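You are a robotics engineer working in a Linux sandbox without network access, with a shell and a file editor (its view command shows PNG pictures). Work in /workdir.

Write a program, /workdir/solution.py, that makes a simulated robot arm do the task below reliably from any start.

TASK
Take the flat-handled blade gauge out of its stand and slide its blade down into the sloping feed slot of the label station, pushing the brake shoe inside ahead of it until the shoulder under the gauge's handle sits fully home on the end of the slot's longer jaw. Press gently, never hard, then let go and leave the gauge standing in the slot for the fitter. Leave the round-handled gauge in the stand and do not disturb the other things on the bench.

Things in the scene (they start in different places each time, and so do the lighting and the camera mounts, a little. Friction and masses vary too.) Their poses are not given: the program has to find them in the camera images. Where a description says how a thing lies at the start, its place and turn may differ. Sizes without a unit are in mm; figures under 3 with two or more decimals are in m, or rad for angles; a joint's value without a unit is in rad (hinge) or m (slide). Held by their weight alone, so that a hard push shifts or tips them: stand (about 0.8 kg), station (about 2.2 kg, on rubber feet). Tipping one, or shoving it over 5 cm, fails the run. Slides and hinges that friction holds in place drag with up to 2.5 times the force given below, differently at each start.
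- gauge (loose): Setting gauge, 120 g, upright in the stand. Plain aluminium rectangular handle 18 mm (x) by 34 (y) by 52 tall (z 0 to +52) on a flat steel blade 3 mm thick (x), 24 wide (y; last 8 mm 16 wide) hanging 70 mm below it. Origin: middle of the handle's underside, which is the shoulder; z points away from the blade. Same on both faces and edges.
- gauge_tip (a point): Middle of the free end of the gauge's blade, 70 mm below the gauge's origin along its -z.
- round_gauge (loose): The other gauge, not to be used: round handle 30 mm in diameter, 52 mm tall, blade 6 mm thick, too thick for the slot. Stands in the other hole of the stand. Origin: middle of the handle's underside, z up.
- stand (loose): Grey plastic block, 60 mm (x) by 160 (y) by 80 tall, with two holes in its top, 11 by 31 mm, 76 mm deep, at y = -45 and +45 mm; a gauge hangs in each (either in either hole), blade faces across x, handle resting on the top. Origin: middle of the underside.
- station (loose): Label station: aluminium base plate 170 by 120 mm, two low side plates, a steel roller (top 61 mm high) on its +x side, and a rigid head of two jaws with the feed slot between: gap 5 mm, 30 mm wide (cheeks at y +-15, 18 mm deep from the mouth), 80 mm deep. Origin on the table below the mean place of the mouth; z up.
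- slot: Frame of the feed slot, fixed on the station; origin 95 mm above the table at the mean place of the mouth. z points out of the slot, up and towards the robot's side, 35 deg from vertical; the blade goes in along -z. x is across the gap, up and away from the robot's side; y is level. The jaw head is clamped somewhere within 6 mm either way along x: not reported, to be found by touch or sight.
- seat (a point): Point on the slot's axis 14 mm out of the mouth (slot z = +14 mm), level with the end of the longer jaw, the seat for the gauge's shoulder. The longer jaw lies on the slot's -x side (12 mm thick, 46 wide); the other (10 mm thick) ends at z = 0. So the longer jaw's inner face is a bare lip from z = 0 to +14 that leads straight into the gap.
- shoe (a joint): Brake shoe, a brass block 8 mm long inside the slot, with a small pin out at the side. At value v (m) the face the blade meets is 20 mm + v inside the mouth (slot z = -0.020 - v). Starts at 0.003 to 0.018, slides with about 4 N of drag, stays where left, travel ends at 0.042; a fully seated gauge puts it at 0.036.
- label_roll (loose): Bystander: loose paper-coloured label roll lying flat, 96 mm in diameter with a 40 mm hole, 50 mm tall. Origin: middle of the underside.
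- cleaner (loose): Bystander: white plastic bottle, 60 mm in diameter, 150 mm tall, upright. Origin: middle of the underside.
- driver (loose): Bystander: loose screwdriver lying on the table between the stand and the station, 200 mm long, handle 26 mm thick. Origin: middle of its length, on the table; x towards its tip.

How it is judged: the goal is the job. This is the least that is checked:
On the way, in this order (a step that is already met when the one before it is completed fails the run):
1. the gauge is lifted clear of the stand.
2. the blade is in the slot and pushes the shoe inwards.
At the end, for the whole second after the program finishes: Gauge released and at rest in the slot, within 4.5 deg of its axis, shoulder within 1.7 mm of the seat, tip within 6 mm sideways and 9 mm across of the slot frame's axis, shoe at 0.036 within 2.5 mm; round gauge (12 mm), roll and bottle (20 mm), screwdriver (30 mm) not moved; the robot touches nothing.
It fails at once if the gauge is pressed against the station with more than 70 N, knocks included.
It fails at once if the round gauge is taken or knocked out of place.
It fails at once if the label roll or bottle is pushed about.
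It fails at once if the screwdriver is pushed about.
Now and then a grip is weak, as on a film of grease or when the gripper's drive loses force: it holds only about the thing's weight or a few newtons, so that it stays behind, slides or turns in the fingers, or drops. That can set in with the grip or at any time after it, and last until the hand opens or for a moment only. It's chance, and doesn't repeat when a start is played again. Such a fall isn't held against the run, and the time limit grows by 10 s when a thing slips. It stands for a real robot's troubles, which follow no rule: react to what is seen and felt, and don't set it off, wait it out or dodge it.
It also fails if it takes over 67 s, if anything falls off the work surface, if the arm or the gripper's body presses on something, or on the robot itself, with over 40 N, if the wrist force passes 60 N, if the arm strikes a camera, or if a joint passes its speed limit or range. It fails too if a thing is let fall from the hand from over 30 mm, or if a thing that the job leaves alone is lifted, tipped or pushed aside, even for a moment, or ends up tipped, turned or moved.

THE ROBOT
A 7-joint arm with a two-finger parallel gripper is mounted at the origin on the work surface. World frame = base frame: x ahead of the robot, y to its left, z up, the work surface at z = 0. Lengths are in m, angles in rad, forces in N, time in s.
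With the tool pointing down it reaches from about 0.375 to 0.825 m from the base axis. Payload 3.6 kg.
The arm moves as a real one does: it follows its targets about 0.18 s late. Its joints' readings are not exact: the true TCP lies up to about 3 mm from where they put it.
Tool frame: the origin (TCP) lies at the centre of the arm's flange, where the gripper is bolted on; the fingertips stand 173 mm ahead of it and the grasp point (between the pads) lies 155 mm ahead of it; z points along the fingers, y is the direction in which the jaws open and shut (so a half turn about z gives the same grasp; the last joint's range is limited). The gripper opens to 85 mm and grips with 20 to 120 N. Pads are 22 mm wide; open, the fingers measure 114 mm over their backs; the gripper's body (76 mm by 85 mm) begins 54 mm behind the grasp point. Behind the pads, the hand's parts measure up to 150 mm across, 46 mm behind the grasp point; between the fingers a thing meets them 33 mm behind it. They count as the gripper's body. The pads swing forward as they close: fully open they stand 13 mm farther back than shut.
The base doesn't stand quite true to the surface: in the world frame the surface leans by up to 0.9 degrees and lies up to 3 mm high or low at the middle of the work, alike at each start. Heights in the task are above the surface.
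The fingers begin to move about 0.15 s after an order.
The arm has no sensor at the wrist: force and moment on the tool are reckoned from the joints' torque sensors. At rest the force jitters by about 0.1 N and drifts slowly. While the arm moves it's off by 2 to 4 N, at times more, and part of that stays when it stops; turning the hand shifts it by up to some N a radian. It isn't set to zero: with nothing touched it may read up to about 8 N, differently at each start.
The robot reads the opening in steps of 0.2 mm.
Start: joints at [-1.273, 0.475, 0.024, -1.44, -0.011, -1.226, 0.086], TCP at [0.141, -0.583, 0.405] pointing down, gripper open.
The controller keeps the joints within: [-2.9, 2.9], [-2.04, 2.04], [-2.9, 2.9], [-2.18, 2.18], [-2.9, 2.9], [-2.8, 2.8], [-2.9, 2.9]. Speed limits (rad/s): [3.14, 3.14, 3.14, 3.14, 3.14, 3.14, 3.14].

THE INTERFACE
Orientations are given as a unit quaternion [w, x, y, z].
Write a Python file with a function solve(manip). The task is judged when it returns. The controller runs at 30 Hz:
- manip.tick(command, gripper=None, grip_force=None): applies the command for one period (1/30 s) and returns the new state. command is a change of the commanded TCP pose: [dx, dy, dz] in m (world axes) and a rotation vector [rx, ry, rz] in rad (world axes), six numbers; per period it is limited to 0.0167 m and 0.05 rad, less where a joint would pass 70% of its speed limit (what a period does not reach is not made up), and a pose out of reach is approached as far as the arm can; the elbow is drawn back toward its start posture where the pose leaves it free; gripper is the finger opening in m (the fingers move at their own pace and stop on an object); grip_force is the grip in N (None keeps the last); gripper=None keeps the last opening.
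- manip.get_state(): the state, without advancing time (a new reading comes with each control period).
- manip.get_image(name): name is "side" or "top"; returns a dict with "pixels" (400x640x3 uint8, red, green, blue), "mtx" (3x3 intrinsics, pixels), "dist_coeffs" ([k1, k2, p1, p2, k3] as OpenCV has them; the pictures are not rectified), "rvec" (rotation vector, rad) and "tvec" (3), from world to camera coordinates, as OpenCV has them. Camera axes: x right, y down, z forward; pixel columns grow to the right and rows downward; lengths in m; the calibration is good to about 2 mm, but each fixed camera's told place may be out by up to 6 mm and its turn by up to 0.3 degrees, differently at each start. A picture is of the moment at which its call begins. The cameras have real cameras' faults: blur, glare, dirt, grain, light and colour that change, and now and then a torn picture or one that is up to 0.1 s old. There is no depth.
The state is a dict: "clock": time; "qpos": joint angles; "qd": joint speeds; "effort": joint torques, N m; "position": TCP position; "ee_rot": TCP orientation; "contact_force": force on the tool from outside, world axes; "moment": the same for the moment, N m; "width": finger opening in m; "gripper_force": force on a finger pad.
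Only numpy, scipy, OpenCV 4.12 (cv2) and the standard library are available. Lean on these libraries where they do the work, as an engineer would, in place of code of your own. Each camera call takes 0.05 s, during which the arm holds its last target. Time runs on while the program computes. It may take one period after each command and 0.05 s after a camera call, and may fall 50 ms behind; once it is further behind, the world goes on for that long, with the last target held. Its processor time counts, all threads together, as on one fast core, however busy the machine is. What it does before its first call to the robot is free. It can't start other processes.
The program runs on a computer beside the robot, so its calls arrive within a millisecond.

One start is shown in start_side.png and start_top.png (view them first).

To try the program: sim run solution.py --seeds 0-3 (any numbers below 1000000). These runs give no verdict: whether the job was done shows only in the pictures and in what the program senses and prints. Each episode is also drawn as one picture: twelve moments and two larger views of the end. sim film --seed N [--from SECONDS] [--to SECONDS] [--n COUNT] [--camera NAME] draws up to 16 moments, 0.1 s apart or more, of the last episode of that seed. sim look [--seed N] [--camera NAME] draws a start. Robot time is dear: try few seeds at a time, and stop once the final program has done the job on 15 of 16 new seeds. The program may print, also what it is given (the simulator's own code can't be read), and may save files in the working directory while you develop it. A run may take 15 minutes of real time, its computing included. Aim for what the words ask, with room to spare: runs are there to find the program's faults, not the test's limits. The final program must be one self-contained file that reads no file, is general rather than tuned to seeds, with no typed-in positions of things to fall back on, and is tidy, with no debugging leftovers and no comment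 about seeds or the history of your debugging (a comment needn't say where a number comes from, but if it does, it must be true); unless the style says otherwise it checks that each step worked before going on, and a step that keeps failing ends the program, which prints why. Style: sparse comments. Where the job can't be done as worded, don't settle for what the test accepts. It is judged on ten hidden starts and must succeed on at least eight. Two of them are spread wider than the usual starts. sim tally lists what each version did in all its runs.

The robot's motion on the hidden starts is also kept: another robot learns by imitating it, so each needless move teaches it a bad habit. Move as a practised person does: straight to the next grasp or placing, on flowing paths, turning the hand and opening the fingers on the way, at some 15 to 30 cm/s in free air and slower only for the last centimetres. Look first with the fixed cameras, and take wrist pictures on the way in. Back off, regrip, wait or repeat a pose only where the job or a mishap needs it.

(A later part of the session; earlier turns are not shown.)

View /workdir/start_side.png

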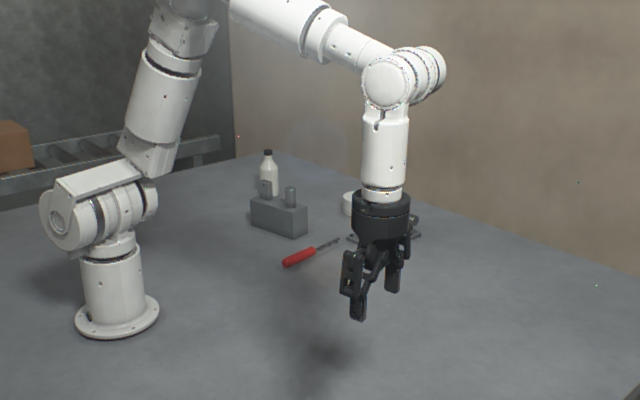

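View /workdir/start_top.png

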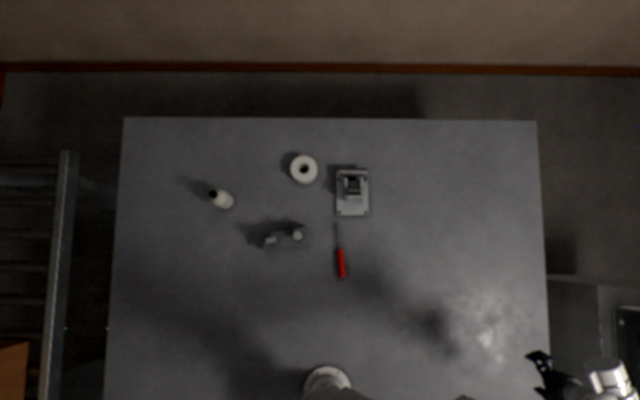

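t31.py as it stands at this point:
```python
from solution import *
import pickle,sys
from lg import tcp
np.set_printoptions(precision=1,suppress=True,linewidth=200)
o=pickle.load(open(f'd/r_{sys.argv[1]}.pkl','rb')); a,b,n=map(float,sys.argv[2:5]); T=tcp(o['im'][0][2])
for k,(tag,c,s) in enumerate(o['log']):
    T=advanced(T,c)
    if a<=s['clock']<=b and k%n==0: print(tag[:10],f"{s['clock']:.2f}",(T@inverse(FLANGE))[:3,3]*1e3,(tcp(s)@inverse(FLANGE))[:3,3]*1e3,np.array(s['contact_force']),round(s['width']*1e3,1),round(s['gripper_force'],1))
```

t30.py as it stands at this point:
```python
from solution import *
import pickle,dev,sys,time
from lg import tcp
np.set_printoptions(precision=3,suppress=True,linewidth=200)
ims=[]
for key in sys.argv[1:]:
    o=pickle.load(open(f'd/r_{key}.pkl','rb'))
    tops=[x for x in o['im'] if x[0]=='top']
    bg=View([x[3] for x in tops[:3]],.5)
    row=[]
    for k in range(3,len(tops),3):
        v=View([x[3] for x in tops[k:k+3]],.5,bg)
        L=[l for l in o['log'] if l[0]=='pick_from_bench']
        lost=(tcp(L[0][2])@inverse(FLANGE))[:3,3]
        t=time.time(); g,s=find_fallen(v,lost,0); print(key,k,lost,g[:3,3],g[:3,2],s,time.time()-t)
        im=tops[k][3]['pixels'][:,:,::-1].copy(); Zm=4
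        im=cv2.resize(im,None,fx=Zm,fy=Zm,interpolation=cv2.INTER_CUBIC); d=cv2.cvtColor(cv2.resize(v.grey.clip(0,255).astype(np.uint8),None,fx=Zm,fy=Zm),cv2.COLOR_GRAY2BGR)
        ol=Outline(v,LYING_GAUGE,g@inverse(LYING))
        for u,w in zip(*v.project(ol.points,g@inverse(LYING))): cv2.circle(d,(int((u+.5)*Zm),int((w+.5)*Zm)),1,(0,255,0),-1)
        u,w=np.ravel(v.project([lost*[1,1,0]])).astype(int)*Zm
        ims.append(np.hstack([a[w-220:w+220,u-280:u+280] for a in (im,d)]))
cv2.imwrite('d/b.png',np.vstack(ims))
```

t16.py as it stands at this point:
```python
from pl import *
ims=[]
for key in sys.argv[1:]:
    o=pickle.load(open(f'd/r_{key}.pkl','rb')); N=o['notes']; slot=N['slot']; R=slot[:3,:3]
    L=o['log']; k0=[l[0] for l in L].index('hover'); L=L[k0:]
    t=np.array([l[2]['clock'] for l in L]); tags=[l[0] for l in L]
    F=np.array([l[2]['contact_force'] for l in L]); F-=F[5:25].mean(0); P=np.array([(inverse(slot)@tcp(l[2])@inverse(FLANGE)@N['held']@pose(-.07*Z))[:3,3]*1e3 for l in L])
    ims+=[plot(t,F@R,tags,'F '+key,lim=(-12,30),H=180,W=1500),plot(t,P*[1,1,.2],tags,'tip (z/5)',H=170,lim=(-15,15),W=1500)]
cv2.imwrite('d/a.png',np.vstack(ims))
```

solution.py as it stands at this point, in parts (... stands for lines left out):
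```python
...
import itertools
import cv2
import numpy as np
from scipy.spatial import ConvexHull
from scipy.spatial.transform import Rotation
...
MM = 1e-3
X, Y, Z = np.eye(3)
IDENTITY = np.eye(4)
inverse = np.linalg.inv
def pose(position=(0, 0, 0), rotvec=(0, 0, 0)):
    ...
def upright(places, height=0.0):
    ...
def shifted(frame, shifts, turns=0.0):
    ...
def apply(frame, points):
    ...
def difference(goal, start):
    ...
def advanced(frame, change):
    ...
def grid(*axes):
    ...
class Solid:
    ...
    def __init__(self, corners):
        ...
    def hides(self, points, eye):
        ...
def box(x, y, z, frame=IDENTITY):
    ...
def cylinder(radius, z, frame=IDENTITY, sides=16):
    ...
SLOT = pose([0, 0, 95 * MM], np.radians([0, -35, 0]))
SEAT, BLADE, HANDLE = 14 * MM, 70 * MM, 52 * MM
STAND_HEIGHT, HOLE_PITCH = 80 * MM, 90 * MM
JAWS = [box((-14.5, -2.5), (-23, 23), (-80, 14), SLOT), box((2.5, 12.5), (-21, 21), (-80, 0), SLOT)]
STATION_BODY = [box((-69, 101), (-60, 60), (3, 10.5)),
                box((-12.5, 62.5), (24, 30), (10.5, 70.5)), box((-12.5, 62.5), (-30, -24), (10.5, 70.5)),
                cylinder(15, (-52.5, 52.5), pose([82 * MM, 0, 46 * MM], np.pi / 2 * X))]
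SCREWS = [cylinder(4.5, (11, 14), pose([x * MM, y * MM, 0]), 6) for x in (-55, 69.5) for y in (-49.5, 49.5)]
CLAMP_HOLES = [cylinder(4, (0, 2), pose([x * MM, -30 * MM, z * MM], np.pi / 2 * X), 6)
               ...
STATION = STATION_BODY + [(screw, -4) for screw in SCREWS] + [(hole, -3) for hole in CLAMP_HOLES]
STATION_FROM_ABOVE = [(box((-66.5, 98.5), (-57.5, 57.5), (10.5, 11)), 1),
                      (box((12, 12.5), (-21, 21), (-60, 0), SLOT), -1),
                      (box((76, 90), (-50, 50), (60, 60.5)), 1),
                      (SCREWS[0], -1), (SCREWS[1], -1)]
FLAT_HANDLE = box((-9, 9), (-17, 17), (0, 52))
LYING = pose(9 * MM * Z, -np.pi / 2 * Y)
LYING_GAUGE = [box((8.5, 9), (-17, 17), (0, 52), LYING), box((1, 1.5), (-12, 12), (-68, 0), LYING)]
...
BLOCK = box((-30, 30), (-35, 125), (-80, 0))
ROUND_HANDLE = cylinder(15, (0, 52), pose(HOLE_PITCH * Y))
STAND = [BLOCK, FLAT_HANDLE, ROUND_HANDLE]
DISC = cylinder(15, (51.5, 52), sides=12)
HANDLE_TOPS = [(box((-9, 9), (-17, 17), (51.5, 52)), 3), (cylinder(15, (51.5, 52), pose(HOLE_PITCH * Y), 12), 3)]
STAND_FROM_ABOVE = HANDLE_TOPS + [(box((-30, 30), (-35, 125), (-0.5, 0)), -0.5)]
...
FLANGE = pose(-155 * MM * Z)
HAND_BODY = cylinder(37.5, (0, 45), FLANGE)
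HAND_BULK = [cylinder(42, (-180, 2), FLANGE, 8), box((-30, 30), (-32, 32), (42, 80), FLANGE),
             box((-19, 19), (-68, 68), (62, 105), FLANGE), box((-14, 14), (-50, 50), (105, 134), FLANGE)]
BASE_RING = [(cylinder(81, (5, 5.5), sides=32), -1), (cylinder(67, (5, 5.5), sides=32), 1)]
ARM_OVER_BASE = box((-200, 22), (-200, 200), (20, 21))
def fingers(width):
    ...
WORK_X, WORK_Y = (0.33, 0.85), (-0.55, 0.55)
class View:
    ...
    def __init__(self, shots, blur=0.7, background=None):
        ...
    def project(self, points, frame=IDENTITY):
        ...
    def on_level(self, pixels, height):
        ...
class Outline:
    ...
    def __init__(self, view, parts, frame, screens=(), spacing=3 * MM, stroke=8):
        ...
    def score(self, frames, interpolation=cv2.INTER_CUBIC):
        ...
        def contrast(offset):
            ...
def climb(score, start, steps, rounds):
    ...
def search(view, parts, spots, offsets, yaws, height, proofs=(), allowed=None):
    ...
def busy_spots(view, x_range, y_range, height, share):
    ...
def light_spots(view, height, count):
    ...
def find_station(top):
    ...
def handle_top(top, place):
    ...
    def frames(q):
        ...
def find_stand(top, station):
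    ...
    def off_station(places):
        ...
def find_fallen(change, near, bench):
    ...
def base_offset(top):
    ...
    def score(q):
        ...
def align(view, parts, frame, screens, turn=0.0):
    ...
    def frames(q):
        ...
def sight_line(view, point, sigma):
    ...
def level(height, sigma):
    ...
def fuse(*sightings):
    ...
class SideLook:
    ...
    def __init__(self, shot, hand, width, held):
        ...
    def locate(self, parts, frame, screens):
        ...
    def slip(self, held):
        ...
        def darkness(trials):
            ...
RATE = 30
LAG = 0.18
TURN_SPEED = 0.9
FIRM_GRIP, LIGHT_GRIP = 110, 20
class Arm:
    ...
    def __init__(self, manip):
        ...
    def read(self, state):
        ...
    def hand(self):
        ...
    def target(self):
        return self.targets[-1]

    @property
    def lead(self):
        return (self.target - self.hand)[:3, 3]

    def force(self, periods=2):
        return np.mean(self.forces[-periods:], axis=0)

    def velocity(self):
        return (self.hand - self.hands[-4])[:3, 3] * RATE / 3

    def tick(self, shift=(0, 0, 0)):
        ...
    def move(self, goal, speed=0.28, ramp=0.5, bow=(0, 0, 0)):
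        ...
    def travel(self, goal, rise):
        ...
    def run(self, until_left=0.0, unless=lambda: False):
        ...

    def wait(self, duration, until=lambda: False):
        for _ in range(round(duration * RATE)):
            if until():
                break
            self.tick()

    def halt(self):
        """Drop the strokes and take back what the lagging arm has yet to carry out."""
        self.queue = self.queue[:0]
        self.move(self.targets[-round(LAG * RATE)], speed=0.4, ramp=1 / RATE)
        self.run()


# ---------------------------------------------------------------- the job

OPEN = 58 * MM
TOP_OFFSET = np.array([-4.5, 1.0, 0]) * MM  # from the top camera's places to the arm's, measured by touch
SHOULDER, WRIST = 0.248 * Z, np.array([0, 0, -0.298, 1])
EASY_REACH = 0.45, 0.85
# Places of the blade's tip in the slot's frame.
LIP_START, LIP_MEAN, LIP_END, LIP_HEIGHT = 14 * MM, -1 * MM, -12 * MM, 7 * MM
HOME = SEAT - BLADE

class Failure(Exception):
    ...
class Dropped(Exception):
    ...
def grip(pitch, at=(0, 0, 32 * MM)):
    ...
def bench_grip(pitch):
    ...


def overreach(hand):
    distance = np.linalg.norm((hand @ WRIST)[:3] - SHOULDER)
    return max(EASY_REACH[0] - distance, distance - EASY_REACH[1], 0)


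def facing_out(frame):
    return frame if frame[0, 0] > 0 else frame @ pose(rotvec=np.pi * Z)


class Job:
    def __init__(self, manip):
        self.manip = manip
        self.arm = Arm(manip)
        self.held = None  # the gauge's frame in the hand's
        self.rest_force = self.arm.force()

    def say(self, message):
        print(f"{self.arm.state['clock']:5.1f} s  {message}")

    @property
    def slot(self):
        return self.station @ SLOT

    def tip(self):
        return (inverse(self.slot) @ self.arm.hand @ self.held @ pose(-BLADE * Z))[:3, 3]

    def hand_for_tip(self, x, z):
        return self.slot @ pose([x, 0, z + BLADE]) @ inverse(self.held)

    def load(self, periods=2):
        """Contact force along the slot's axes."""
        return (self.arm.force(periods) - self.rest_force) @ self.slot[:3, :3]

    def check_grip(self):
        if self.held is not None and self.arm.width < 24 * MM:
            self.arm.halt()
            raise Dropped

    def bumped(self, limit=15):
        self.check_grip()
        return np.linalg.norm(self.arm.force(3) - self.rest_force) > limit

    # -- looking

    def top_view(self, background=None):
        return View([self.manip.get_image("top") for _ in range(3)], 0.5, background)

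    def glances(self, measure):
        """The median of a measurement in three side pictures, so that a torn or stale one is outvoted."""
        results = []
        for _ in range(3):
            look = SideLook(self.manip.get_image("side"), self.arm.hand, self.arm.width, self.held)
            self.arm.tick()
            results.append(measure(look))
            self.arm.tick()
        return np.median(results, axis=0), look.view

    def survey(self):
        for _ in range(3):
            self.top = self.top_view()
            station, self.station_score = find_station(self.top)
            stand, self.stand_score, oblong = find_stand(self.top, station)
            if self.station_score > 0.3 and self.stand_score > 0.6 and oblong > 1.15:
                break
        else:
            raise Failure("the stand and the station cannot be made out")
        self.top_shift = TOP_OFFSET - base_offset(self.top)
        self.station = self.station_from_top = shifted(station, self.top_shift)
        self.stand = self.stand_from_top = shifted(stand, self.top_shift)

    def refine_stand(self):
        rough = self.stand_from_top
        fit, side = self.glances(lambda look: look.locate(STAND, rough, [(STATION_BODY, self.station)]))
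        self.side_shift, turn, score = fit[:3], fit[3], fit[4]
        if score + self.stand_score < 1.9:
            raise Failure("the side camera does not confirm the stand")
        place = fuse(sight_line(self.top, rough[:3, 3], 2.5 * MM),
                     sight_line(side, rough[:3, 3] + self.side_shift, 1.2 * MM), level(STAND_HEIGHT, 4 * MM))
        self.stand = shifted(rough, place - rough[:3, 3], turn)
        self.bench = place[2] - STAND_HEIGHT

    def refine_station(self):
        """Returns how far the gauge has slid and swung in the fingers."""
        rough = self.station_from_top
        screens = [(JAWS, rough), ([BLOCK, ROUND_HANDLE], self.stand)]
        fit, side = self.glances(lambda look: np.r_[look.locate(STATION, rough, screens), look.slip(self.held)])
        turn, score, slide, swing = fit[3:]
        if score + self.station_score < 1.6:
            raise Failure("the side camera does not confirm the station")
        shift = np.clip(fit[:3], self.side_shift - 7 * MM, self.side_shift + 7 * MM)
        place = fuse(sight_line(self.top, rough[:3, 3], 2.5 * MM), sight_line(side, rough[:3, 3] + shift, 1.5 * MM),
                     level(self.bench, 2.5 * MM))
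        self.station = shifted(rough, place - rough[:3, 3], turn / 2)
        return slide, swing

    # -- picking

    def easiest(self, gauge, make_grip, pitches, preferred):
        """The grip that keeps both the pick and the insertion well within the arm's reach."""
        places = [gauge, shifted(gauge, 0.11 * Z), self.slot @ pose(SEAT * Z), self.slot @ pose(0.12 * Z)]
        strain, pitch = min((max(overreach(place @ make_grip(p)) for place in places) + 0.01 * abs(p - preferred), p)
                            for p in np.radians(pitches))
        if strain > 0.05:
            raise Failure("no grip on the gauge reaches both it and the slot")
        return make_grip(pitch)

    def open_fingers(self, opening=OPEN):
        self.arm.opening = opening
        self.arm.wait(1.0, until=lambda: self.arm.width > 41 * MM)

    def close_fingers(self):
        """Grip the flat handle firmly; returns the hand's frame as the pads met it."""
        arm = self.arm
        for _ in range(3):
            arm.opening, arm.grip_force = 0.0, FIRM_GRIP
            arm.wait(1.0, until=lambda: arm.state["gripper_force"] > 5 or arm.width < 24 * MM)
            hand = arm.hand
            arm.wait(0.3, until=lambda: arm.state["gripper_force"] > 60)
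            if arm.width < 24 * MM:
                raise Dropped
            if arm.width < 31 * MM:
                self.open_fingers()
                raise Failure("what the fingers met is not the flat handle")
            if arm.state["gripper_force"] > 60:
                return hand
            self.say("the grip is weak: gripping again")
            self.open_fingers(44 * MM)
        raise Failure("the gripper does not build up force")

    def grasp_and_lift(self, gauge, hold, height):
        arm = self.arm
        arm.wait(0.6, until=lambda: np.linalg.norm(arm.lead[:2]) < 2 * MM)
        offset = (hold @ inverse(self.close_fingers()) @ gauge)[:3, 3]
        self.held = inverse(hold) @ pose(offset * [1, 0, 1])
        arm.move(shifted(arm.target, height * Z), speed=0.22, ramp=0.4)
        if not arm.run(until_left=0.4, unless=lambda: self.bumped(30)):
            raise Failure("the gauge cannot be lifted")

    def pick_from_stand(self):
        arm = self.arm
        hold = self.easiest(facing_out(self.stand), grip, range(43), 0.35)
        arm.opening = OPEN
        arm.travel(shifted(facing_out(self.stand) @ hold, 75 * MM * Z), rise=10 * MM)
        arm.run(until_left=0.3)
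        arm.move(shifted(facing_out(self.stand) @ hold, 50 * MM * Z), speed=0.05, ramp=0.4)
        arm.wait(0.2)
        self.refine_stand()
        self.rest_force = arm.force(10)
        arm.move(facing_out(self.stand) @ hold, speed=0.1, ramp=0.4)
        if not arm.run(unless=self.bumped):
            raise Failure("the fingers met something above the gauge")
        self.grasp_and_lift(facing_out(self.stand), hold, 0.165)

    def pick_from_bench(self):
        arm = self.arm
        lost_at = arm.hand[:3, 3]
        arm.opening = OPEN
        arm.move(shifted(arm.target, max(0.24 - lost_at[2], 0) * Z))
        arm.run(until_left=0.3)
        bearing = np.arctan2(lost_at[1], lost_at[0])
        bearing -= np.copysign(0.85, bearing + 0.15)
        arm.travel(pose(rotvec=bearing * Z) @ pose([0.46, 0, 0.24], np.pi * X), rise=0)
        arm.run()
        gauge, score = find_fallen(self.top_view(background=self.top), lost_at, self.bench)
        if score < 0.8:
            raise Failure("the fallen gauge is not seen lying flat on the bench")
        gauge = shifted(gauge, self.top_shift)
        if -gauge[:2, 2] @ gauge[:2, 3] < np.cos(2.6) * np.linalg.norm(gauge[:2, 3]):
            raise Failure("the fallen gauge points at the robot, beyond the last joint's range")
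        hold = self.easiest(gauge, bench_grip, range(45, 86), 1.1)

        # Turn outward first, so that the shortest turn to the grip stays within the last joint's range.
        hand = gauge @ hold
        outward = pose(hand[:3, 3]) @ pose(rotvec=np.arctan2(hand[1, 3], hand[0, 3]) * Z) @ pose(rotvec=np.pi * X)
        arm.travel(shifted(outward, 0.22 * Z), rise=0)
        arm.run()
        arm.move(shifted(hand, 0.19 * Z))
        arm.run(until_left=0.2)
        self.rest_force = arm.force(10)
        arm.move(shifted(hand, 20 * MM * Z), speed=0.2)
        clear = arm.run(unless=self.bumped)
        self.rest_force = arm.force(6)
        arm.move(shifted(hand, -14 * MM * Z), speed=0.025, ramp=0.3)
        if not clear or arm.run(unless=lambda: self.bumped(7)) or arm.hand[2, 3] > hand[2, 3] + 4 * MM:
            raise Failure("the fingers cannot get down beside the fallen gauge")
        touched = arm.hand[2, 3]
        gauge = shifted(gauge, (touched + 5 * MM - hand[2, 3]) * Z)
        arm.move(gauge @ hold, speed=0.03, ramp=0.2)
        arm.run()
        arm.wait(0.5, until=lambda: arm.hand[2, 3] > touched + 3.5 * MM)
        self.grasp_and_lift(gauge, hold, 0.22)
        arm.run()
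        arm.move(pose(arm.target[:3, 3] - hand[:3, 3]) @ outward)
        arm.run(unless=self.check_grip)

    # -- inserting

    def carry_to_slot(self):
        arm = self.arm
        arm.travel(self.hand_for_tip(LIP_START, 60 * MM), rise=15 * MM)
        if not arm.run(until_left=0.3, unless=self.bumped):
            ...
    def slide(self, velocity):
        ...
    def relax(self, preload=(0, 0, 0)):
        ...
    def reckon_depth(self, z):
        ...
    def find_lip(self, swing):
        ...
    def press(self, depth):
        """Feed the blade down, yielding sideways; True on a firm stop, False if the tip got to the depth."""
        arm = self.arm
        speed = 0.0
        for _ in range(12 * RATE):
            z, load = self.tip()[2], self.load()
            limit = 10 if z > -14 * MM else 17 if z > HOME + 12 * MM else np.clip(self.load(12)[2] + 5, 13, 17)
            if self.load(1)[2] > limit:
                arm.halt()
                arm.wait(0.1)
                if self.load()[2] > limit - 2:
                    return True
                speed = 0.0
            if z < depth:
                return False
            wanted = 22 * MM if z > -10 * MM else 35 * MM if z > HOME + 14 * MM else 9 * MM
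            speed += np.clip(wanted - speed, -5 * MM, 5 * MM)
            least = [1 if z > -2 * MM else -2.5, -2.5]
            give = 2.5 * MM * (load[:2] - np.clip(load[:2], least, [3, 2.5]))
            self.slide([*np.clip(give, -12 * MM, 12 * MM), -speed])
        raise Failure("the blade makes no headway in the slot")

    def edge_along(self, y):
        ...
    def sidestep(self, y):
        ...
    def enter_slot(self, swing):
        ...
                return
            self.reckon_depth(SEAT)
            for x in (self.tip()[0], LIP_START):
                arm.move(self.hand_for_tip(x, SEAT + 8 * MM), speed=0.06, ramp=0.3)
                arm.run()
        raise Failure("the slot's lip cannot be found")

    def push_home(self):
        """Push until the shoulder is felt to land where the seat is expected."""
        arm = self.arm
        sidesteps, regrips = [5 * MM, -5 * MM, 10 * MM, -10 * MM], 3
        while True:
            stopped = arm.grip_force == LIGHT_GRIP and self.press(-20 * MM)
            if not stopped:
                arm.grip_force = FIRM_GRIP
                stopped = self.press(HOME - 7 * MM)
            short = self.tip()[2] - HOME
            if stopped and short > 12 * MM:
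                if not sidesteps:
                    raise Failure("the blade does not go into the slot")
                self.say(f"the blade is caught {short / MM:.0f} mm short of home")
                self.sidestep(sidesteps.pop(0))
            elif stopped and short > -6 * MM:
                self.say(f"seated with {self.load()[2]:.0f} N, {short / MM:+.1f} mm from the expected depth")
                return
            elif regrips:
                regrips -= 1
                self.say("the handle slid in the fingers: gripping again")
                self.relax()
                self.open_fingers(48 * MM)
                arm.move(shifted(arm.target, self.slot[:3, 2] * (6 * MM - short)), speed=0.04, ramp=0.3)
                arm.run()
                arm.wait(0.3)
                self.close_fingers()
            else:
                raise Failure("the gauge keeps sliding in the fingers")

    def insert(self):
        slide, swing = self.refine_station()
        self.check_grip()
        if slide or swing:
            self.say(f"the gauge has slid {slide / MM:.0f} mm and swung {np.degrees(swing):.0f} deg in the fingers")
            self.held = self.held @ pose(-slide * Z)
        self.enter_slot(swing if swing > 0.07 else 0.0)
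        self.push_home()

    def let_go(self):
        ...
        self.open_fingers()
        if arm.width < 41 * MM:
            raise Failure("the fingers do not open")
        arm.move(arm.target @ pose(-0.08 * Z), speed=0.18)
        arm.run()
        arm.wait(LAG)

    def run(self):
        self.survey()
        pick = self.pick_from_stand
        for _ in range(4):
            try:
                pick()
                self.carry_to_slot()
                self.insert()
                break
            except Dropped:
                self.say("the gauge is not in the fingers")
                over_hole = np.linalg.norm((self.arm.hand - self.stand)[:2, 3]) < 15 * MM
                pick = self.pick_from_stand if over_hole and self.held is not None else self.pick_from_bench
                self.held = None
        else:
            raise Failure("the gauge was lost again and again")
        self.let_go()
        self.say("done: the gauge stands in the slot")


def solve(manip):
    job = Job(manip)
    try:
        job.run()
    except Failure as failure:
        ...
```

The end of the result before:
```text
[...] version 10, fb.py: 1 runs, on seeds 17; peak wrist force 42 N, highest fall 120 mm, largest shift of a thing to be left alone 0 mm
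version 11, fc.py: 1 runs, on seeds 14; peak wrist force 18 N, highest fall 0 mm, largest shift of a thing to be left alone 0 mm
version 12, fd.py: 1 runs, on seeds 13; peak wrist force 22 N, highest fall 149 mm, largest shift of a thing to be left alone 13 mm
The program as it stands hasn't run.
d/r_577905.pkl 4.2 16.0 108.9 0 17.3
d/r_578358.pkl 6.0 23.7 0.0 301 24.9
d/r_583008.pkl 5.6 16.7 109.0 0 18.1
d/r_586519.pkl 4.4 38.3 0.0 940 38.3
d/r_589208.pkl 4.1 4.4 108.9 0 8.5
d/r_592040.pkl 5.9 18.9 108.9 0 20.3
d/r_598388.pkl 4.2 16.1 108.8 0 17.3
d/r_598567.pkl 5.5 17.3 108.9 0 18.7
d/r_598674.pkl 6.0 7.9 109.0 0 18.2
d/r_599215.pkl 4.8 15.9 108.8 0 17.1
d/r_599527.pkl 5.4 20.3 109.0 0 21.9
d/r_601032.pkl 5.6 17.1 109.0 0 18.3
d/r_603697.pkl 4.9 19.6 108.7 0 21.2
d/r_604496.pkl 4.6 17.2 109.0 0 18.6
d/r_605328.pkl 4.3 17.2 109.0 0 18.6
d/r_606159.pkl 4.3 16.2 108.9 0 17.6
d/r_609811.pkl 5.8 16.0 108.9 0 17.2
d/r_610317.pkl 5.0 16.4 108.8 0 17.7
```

```bash
cd /workdir && python t31.py 586519 14 21.5 3; python t31.py 589208 4 6.2 3; sim film --seed 15 --from 4 --to 7 --n 8 --camera side
```

```text
pick_from_ 14.01 [377.8 224.8 208.4] [378.6 225.6 214.4] [ 0.  -0.1 -1.8] 58.0 0.0
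pick_from_ 14.11 [377.8 224.8 199.8] [378.7 225.7 212. ] [ 1.   0.5 -1.1] 58.0 0.0
pick_from_ 14.21 [377.8 224.8 184.5] [378.6 225.4 205.8] [-0.1 -0.9  0.9] 58.0 0.0
pick_from_ 14.31 [377.8 224.8 165.4] [378.4 225.1 194.4] [ 0.5 -2.1 -0.7] 58.0 0.0
pick_from_ 14.41 [377.8 224.8 145.8] [378.4 225.2 178.6] [ 0.9  0.4 -1.1] 58.0 0.0
pick_from_ 14.51 [377.8 224.8 126.2] [378.4 225.2 160.4] [ 1.6 -0.6 -1.1] 58.0 0.0
pick_from_ 14.61 [377.8 224.8 106.6] [378.5 225.2 141.2] [ 0.6 -0.1 -1.1] 58.0 0.0
pick_from_ 14.71 [377.8 224.8  87. ] [378.6 225.2 121.8] [ 1.3  0.9 -0.1] 58.0 0.0
pick_from_ 14.81 [377.8 224.8  67.9] [378.9 225.  102.3] [ 1.7 -0.5 -1. ] 58.0 0.0
pick_from_ 14.91 [377.8 224.8  52.6] [378.8 225.   83. ] [ 0.3 -1.  -1.1] 58.0 0.0
pick_from_ 15.01 [377.8 224.8  44. ] [378.6 224.9  65.8] [ 0.2  0.  -0.7] 58.0 0.0
pick_from_ 15.11 [377.8 224.8  41.4] [378.4 224.8  53.2] [ 1.9 -0.   0.1] 58.0 0.0
pick_from_ 15.21 [377.8 224.8  41.2] [378.1 224.7  46.2] [ 1.7 -0.  -0.7] 58.0 0.0
pick_from_ 15.31 [377.8 224.8  40.6] [378.1 224.7  43.3] [ 0.1 -0.7 -1. ] 58.0 0.0
pick_from_ 15.41 [377.8 224.8  38.7] [378.1 224.7  42. ] [ 1.2 -0.8 -1.4] 58.0 0.0
pick_from_ 15.51 [377.8 224.8  36.2] [378.  224.7  40.5] [-0.8 -1.5 -1. ] 58.0 0.0
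pick_from_ 15.61 [377.8 224.8  33.7] [377.9 224.7  38.4] [ 1.3 -1.6 -0.4] 58.0 0.0
pick_from_ 15.71 [377.8 224.8  31.3] [377.8 224.6  36. ] [ 0.6 -1.5 -1.2] 58.0 0.0
pick_from_ 15.81 [377.8 224.8  28.8] [377.8 224.6  33.5] [ 1.3  0.2 -0.3] 58.0 0.0
pick_from_ 15.91 [377.8 224.8  26.3] [377.8 224.6  31. ] [ 0.4 -0.1  0.8] 58.0 0.0
pick_from_ 16.01 [377.8 224.8  23.8] [377.8 224.6  28.5] [-1.9 -0.5  1.5] 58.0 0.0
pick_from_ 16.11 [377.8 224.8  21.3] [377.8 224.5  26. ] [ 0.8 -0.5  0.3] 58.0 0.0
pick_from_ 16.21 [377.8 224.8  18.8] [377.8 224.5  23.5] [ 0.2  0.5 -1.3] 58.0 0.0
pick_from_ 16.31 [377.8 224.8  16.3] [377.8 224.5  21. ] [ 1.7  0.3 -0.3] 58.0 0.0
pick_from_ 16.41 [377.8 224.8  18.9] [377.8 224.5  20.2] [-7.4  1.7 46.3] 58.0 22.8
pick_from_ 16.51 [377.8 224.8  20.3] [377.8 224.5  20.3] [-4.1  1.3 37.9] 58.0 18.5
pick_from_ 16.61 [377.8 224.8  23. ] [377.8 224.5  20.4] [-0.9  2.2 29.4] 58.0 14.2
pick_from_ 16.71 [377.8 224.8  25.1] [377.8 224.5  20.7] [ 1.8  1.4 14. ] 58.0 6.5
pick_from_ 16.81 [377.8 224.8  25.3] [376.7 223.7  21.1] [0.6 1.1 0.5] 58.0 0.1
pick_from_ 16.91 [377.8 224.8  25.3] [375.3 222.3  22.2] [ 1.5 -1.  -0.3] 58.0 0.0
pick_from_ 17.01 [377.8 224.8  25.3] [376.3 223.1  23.6] [ 1.8 -0.7 -1.5] 58.0 0.0
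grasp_and_ 17.11 [377.8 224.8  25.3] [376.9 223.7  24.5] [ 0.1  0.6 -1.1] 58.0 0.0
grasp_and_ 17.21 [377.8 224.8  25.3] [377.3 224.   25.1] [-0.4  0.1 -1.5] 56.6 0.0
grasp_and_ 17.31 [377.8 224.8  25.3] [377.5 224.2  25.4] [-0.2 -0.2 -1.8] 42.4 0.0
grasp_and_ 17.41 [377.8 224.8  25.3] [377.6 224.3  25.6] [-0.6  0.  -2.5] 27.2 0.0
grasp_and_ 17.51 [377.8 224.8  25.3] [378.  224.7  26. ] [ 0.5  0.4 -0.4] 16.6 108.7
pick_from_ 17.61 [377.8 224.8  26.2] [377.9 224.6  26. ] [-0.9  1.  -1.7] 16.6 109.0
pick_from_ 17.71 [377.8 224.8  32.2] [377.5 224.4  26.2] [-1.2  1.9 -1.1] 22.4 0.0
pick_from_ 17.81 [377.8 224.8  47.9] [377.4 224.2  29.5] [-0.1 -0.8 -1.1] 37.4 0.0
pick_from_ 17.91 [377.8 224.8  72.1] [377.2 224.3  39.5] [ 1.2 -0.  -0.4] 52.2 0.0
pick_from_ 18.01 [377.8 224.8  99.8] [377.3 224.6  57.4] [ 1.2  0.6 -2.8] 58.0 0.0
pick_from_ 18.11 [377.8 224.8 127.7] [377.6 225.   81.2] [ 1.3 -1.1  0.5] 58.0 0.0
pick_from_ 18.21 [377.8 224.8 155.6] [377.8 225.3 107.6] [-1.4 -0.4 -1.1] 58.0 0.0
pick_from_ 18.31 [377.8 224.8 183.5] [377.8 225.5 135. ] [ 2.  -1.2 -2.4] 58.0 0.0
pick_from_ 18.41 [377.8 224.8 209.5] [377.8 225.5 162.7] [-1.  -0.7 -2.1] 58.0 0.0
pick_from_ 18.51 [377.8 224.7 228.4] [377.8 225.5 189.5] [ 1.5  0.8 -0.6] 58.0 0.0
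pick_from_ 18.61 [378.4 223.2 237.4] [377.8 225.3 212.2] [-0.   2.3 -0.4] 58.0 0.0
pick_from_ 18.71 [380.6 217.6 239.3] [377.8 224.5 227.6] [-0.4  1.3  1.1] 58.0 0.0
pick_from_ 18.81 [385.1 205.3 239.4] [378.6 221.4 235.2] [-1.   0.8 -1. ] 58.0 0.0
pick_from_ 18.91 [391.9 186.  239.4] [382.1 212.6 238.1] [ 1.7  2.8 -0.3] 58.0 0.0
pick_from_ 19.01 [399.9 161.5 239.5] [387.9 198.1 239.5] [ 0.5  1.2 -0.8] 58.0 0.0
pick_from_ 19.11 [407.7 134.7 239.5] [395.6 178.3 240.4] [-0.5  0.7 -1.2] 58.0 0.0
pick_from_ 19.21 [414.7 107.4 239.6] [403.5 154.1 240.7] [1.4 1.8 0.2] 58.0 0.0
pick_from_ 19.31 [420.8  80.1 239.6] [410.2 127.5 240.5] [ 1.3  0.9 -1.5] 58.0 0.0
pick_from_ 19.41 [426.   52.6 239.7] [416.5 100.3 241.4] [ 0.9  0.2 -1.5] 58.0 0.0
pick_from_ 19.51 [430.4  25.1 239.7] [422.4  73.  242. ] [1. 1. 2.] 58.0 0.0
pick_from_ 19.61 [433.8  -2.5 239.8] [427.3  45.7 242.1] [0.9 0.7 0.4] 58.0 0.0
pick_from_ 19.71 [436.4 -30.2 239.8] [431.4  18.2 242.2] [ 1.9  0.9 -0.9] 58.0 0.0
pick_from_ 19.81 [438.  -58.  239.9] [434.7  -9.4 242.3] [ 0.4  0.2 -3.1] 58.0 0.0
pick_from_ 19.91 [438.7 -85.1 239.9] [437.  -37.1 242.3] [ 3.2 -0.8 -0.5] 58.0 0.0
pick_from_ 20.01 [ 438.7 -109.   239.9] [438.4 -64.5 242.4] [-0.6 -1.6 -0.2] 58.0 0.0
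pick_from_ 20.11 [ 438.2 -126.7  240. ] [438.7 -90.6 242.5] [ 0.8  0.3 -0.8] 58.0 0.0
pick_from_ 20.21 [ 437.8 -137.   240. ] [ 437.5 -115.5  242.5] [-0.1 -2.  -1.7] 58.0 0.0
pick_from_ 20.31 [ 437.6 -141.1  240. ] [ 436.6 -131.   242.6] [ 1.2  1.  -1.4] 58.0 0.0
pick_from_ 20.41 [ 437.5 -141.9  240. ] [ 436.2 -139.7  242.4] [-0.  -0.8 -1.4] 58.0 0.0
pick_from_ 20.72 [ 437.6 -141.9  240. ] [ 437.4 -142.1  240.7] [ 1.2  1.2 -0.9] 58.0 0.0
pick_from_ 20.82 [ 437.6 -140.3  240. ] [ 437.7 -142.   240.6] [ 1.3  2.1 -0.5] 58.0 0.0
pick_from_ 20.92 [ 438.  -134.5  240. ] [ 438.4 -141.2  240.3] [ 0.1  0.4 -0.1] 58.0 0.0
pick_from_ 21.02 [ 438.6 -121.8  240.1] [ 439.8 -138.4  240. ] [ 0.2 -0.2 -1.4] 58.0 0.0
pick_from_ 21.12 [ 439.1 -102.   240.1] [ 439.8 -130.4  239.9] [ 1.1 -3.6 -0.8] 58.0 0.0
pick_from_ 21.22 [439.2 -77.  240.2] [ 439.9 -115.2  240.1] [ 0.9 -3.2 -0.8] 58.0 0.0
pick_from_ 21.32 [438.4 -49.8 240.3] [440.1 -93.9 240.4] [ 1.9 -1.  -1.2] 58.0 0.0
pick_from_ 21.42 [436.8 -22.4 240.4] [440.1 -69.  240.6] [ 1.  -2.9 -0.7] 58.0 0.0
grasp_and_ 4.08 [ 505.4 -352.3  114.8] [ 503.1 -354.7  115.3] [-3.9 -1.1  7.9] 32.9 85.3
grasp_and_ 4.18 [ 505.4 -352.3  115.9] [ 503.5 -353.6  115.3] [-1.7 -1.6  5.4] 32.8 109.1
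grasp_and_ 4.28 [ 505.4 -352.3  123.5] [ 503.6 -353.1  115.4] [-3.4 -1.7  0. ] 32.8 108.9
grasp_and_ 4.38 [ 505.4 -352.3  140.2] [ 504.3 -352.1  117.4] [-2.5 -0.7 -0.4] 32.8 109.0
grasp_and_ 4.48 [ 505.4 -352.3  161.4] [ 504.2 -351.8  126.6] [-0.9  0.  -1.1] 33.6 38.7
grasp_and_ 4.58 [ 505.4 -352.3  182.9] [ 505.1 -352.4  144.9] [-2.1 -0.6 -0.9] 33.8 10.4
grasp_and_ 4.68 [ 505.4 -352.3  204.5] [ 505.5 -352.5  165.2] [-1.9 -1.1 -0.7] 33.8 10.4
grasp_and_ 4.78 [ 505.4 -352.3  226. ] [ 505.7 -352.6  186.3] [-2.4  0.4 -0.4] 34.0 8.7
carry_to_s 4.88 [ 505.4 -352.2  247.4] [ 505.8 -352.6  207.7] [-1.6  0.4 -1.8] 34.0 7.1
carry_to_s 4.98 [ 505.8 -350.7  266.4] [ 505.9 -352.7  229.1] [-3.9 -0.7 -1.5] 34.0 5.8
carry_to_s 5.08 [ 507.  -345.   277.3] [ 506.1 -352.1  249.2] [-2.  -2.2  1. ] 34.0 4.9
carry_to_s 5.18 [ 509.5 -332.7  280.2] [ 506.7 -348.8  264.6] [-0.1 -2.6 -1. ] 34.0 0.2
carry_to_s 5.28 [ 513.2 -313.3  280.5] [ 509.  -340.9  274.7] [-1.2 -1.4  1.3] 34.0 0.0
carry_to_s 5.38 [ 517.3 -288.6  280.7] [ 511.9 -326.1  279.5] [-2.3 -3.5  1.2] 34.0 0.0
carry_to_s 5.48 [ 521.1 -261.7  280.7] [ 515.8 -305.3  280.9] [-2.3 -2.8  1.7] 34.0 0.0
carry_to_s 5.58 [ 524.3 -234.4  280.4] [ 519.9 -280.8  281.7] [-3.1 -0.6  2.4] 32.6 0.0
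carry_to_s 5.68 [ 524.7 -228.3  280.3] [ 523.6 -254.3  281.9] [-2.5 -2.1  2.4] 18.2 0.0
pick_from_ 5.78 [ 522.2 -252.6  280.6] [ 528.4 -230.8  283. ] [-1.   7.7  0.6] 3.2 0.0
pick_from_ 5.88 [ 522.2 -252.6  280.6] [ 524.7 -240.   282.7] [-1.1 -2.   0.5] 0.0 0.0
pick_from_ 5.98 [ 522.2 -252.6  280.6] [ 521.  -251.5  282.5] [-0.4 -0.8  0.5] 10.9 0.0
pick_from_ 6.08 [ 522.2 -251.8  280.6] [ 520.5 -254.4  282.1] [-2.9 -1.2  1.8] 25.8 0.0
pick_from_ 6.18 [ 522.2 -247.9  280.2] [ 522.5 -251.6  281.4] [-2.4  0.9  1.9] 40.8 0.0
picture: /workdir/pics/part_1_15.png
```

View /workdir/pics/part_1_15.png

```bash
cd /workdir && python t30.py 589208; cp d/b.png d/b2.png
```

View /workdir/d/b2.png

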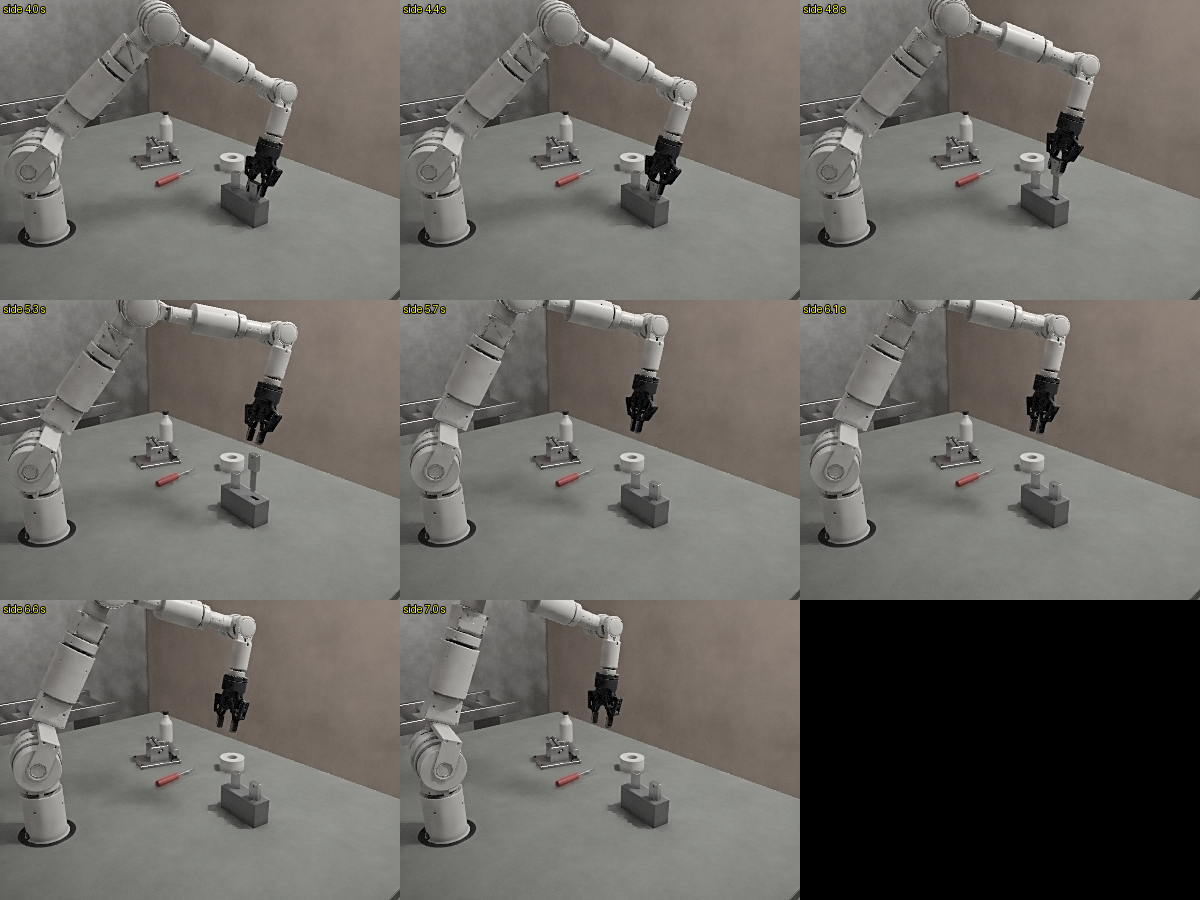

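```text
589208 3 [ 0.528 -0.231  0.283] [ 0.493 -0.372  0.009] [-0.885  0.465  0.   ] 0.7797742034675051 0.12100386619567871
```

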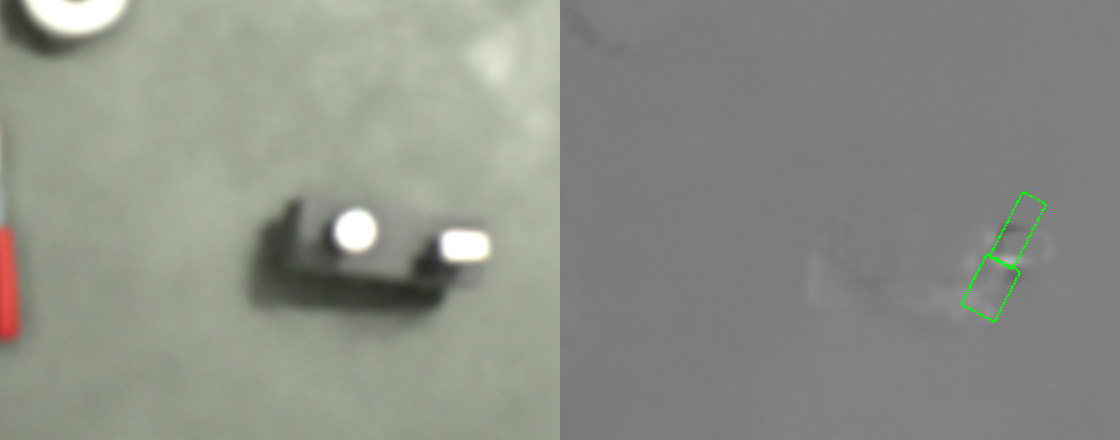

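```bash
cd /workdir && cp solution.py sol_v1.py && python - <<'E'
s=open('solution.py').read()
def rep(a,b):
    global s
    assert s.count(a)==1,(s.count(a),a)
    s=s.replace(a,b)
rep('''OPEN = 58 * MM
''','''OPEN, EMPTY = 58 * MM, 12 * MM
ACROSS_WIDTH, ACROSS_THICKNESS = 33 * MM, 17 * MM  # the opening on the flat handle
''')
rep('''        if self.held is not None and self.arm.width < 24 * MM:
            self.arm.halt()
            raise Dropped
''','''        if self.held is not None and self.arm.width < EMPTY:
            self.arm.cancel()
            raise Dropped
''')
rep('''    def halt(self):
        """Drop the strokes and take back what the lagging arm has yet to carry out."""
        self.queue = self.queue[:0]
''','''    def cancel(self):
        self.queue = self.queue[:0]

    def halt(self):
        """Drop the strokes and take back what the lagging arm has yet to carry out."""
        self.cancel()
''')
a=s.index('    def close_fingers(self):'); b=s.index('    def pick_from_stand(self):')
s=s[:a]+'''    def close_fingers(self):
        """Grip the flat handle firmly; returns the hand's frame as the pads met it."""
        arm = self.arm
        for _ in range(4):
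            arm.opening, arm.grip_force = 0.0, FIRM_GRIP
            arm.wait(1.0, until=lambda: arm.state["gripper_force"] > 5 or arm.width < EMPTY)
            hand = arm.hand
            arm.wait(0.3, until=lambda: not arm.weak)
            if arm.width < EMPTY:
                raise Dropped
            if min(abs(arm.width - ACROSS_WIDTH), abs(arm.width - ACROSS_THICKNESS)) > 2.5 * MM:
                self.open_fingers()
                raise Failure("what the fingers met is not the flat handle")
            if not arm.weak:
                return hand
            self.say("the grip is weak: gripping again")
            self.open_fingers(44 * MM)
        raise Failure("the gripper does not build up force")

    def grasp_and_lift(self, gauge, hold, height):
        arm = self.arm
        arm.wait(0.6, until=lambda: np.linalg.norm(arm.lead[:2]) < 2 * MM)
        offset = (hold @ inverse(self.close_fingers()) @ gauge)[:3, 3]
        self.held = inverse(hold) @ pose(offset * [1, 0, 1])
        arm.move(shifted(arm.target, height * Z), speed=0.22, ramp=0.4)
        if not arm.run(until_left=0.4, unless=lambda: self.bumped(30)):
            raise Failure("the gauge cannot be lifted")

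'''+s[b:]
rep('''    def force(self, periods=2):
''','''    @property
    def weak(self):
        return self.state["gripper_force"] < 0.55 * self.grip_force

    def force(self, periods=2):
''')
a=s.index('    def pick_from_bench(self):'); b=s.index('    # -- inserting')
s=s[:a]+'''    def pick_from_bench(self, gauge):
        arm = self.arm
        if -gauge[:2, 2] @ gauge[:2, 3] < np.cos(2.6) * np.linalg.norm(gauge[:2, 3]):
            raise Failure("the fallen gauge points at the robot, beyond the last joint's range")
        hold = self.easiest(gauge, bench_grip, range(45, 86), 1.0)
        hand = gauge @ hold

        # Turning by way of the outward hand keeps the last joint within its range.
        arm.opening = 52 * MM
        arm.travel(outward(hand[:3, 3] + 0.22 * Z), rise=0)
        arm.run(until_left=0.3)
        arm.move(shifted(hand, 0.19 * Z))
        arm.run(until_left=0.2)
        self.rest_force = arm.force(10)
        arm.move(shifted(hand, 32 * MM * Z), speed=0.2)
        clear = arm.run(until_left=0.1, unless=self.bumped)
        if clear:
            self.rest_force = arm.force(6)
            arm.move(shifted(hand, -14 * MM * Z), speed=0.011, ramp=0.2)
        if not clear or arm.run(unless=lambda: self.bumped(7)) or arm.hand[2, 3] > hand[2, 3] + 4 * MM:
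            raise Failure("the fingers cannot get down beside the fallen gauge")
        touched = arm.hand[2, 3]
        gauge = shifted(gauge, (touched + 5 * MM - hand[2, 3]) * Z)
        arm.move(gauge @ hold, speed=0.03, ramp=0.2)
        arm.run()
        arm.wait(0.5, until=lambda: arm.hand[2, 3] > touched + 3.5 * MM)
        self.grasp_and_lift(gauge, hold, 0.22)
        if arm.width < 25 * MM:
            self.say("the gauge lay on its edge: it goes in with the hand leaning sideways")
            options = [self.held @ pose(8 * MM * X, side * np.pi / 2 * Z) for side in (1, -1)]
            self.held = min(options, key=lambda held: overreach(self.slot @ pose(0.06 * Z) @ inverse(held)))
        arm.move(outward(hand[:3, 3] + 0.22 * Z))
        arm.run(until_left=0.2, unless=self.check_grip)

    def find_and_pick(self, lost_at):
        """Take the arm out of the top camera's way and look where the gauge has got to."""
        arm = self.arm
        arm.opening = OPEN
        arm.move(shifted(arm.target, max(0.24 - arm.hand[2, 3], 0) * Z))
        arm.run(until_left=0.3)
        bearing = np.arctan2(lost_at[1], lost_at[0])
        bearing -= np.copysign(0.85, bearing + 0.15)
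        arm.travel(outward([0.46 * np.cos(bearing), 0.46 * np.sin(bearing), 0.24]), rise=0)
        arm.run()
        change = self.top_view(background=self.top)
        gauge, score = find_fallen(change, lost_at, self.bench)
        if score > 1.15:
            return self.pick_from_bench(shifted(gauge, self.top_shift))
        hole = shifted(self.stand_from_top, -self.top_shift)
        now, before = (align(view, HANDLE_TOPS[:1], hole, [])[1] for view in (self.top_view(), self.top))
        if now < 0.75 * before:
            raise Failure("the gauge is seen neither lying on the bench nor in the stand")
        return self.pick_from_stand()

'''+s[b:]
rep('''def facing_out(frame):''','''def outward(position):
    """The hand pointing down, with its last joint in the middle of its range."""
    return pose(position, np.arctan2(position[1], position[0]) * Z) @ pose(rotvec=np.pi * X)


def facing_out(frame):''')
rep('''        """Feed the blade down, yielding sideways; True on a firm stop, False if the tip got to the depth."""''',
'''        """Feed the blade down, yielding sideways; True on a firm stop.

        It also ends at the given depth, or if the grip weakens where the slot would hold the gauge.
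        """''')
rep('''            if z < depth:
                return False''','''            if z < depth or (z < -25 * MM and arm.weak and arm.grip_force == FIRM_GRIP and period > RATE / 2):
                return False''')
rep('''        for _ in range(12 * RATE):''','''        for period in range(12 * RATE):''')
a=s.index('    def push_home(self):'); b=s.index('    def insert(self):')
s=s[:a]+'''    def regrip(self, back):
        """Let the slot hold the gauge and take it afresh, with the hand moved back along the slot."""
        arm = self.arm
        self.relax()
        self.open_fingers(48 * MM)
        if back:
            arm.move(shifted(arm.target, self.slot[:3, 2] * back), speed=0.03, ramp=0.3)
            arm.run(unless=lambda: self.load()[2] > 15)
            arm.wait(0.3)
        self.close_fingers()

    def push_home(self):
        """Push until the shoulder is felt to land where the seat is expected."""
        arm = self.arm
        sidesteps, regrips = [5 * MM, -5 * MM, 10 * MM, -10 * MM], 6
        while True:
            stopped = arm.grip_force == LIGHT_GRIP and self.press(-20 * MM)
            if not stopped:
                arm.grip_force = FIRM_GRIP
                stopped = self.press(HOME - 7 * MM)
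            short = self.tip()[2] - HOME
            if stopped and short > 30 * MM:
                if not sidesteps:
                    raise Failure("the blade does not go into the slot")
                self.say(f"the blade is caught {short / MM:.0f} mm short of home")
                self.sidestep(sidesteps.pop(0))
            elif stopped and -6 * MM < short < 10 * MM:
                self.say(f"seated with {self.load()[2]:.0f} N, {short / MM:+.1f} mm from the expected depth")
                return
            elif regrips:
                regrips -= 1
                slid = stopped or short < 0
                self.say("the handle has slid in the fingers" if slid else "the grip has gone weak")
                self.regrip(5 * MM - short if slid else 0.0)
            else:
                raise Failure("the gauge keeps sliding in the fingers")

'''+s[b:]
a=s.index('    def run(self):\n        self.survey'); b=s.index('        self.let_go()')
s=s[:a]+'''    def run(self):
        self.survey()
        lost_at = None
        for _ in range(4):
            try:
                if lost_at is None:
                    self.pick_from_stand()
                else:
                    self.find_and_pick(lost_at)
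                self.carry_to_slot()
                self.insert()
                break
            except Dropped:
                self.say("the gauge is not in the fingers")
                over_hole = np.linalg.norm((self.arm.hand - self.stand)[:2, 3]) < 50 * MM
                lost_at = None if over_hole and self.held is not None else self.arm.hand[:3, 3]
                self.held = None
        else:
            raise Failure("the gauge was lost again and again")
'''+s[b:]
open('solution.py','w').write(s)
E
python - <<'E'
from solution import *
import pickle
for key in '589208 586519 598674'.split():
    o=pickle.load(open(f'd/r_{key}.pkl','rb')); tops=[x[3] for x in o['im'] if x[0]=='top']
    a=View(tops[:3],.5); b=View(tops[3:6],.5)
    st,_=find_station(a); sd,_,_=find_stand(a,st)
    print(key,[align(v,HANDLE_TOPS[:1],sd,[])[1] for v in (b,a)])
E
```

```text
589208 [np.float64(2.4667321582531296), np.float64(2.519096974589238)]
586519 [np.float64(1.0771608508306971), np.float64(2.369159146236436)]
598674 [np.float64(1.0779305483210113), np.float64(2.8928236303290875)]
```

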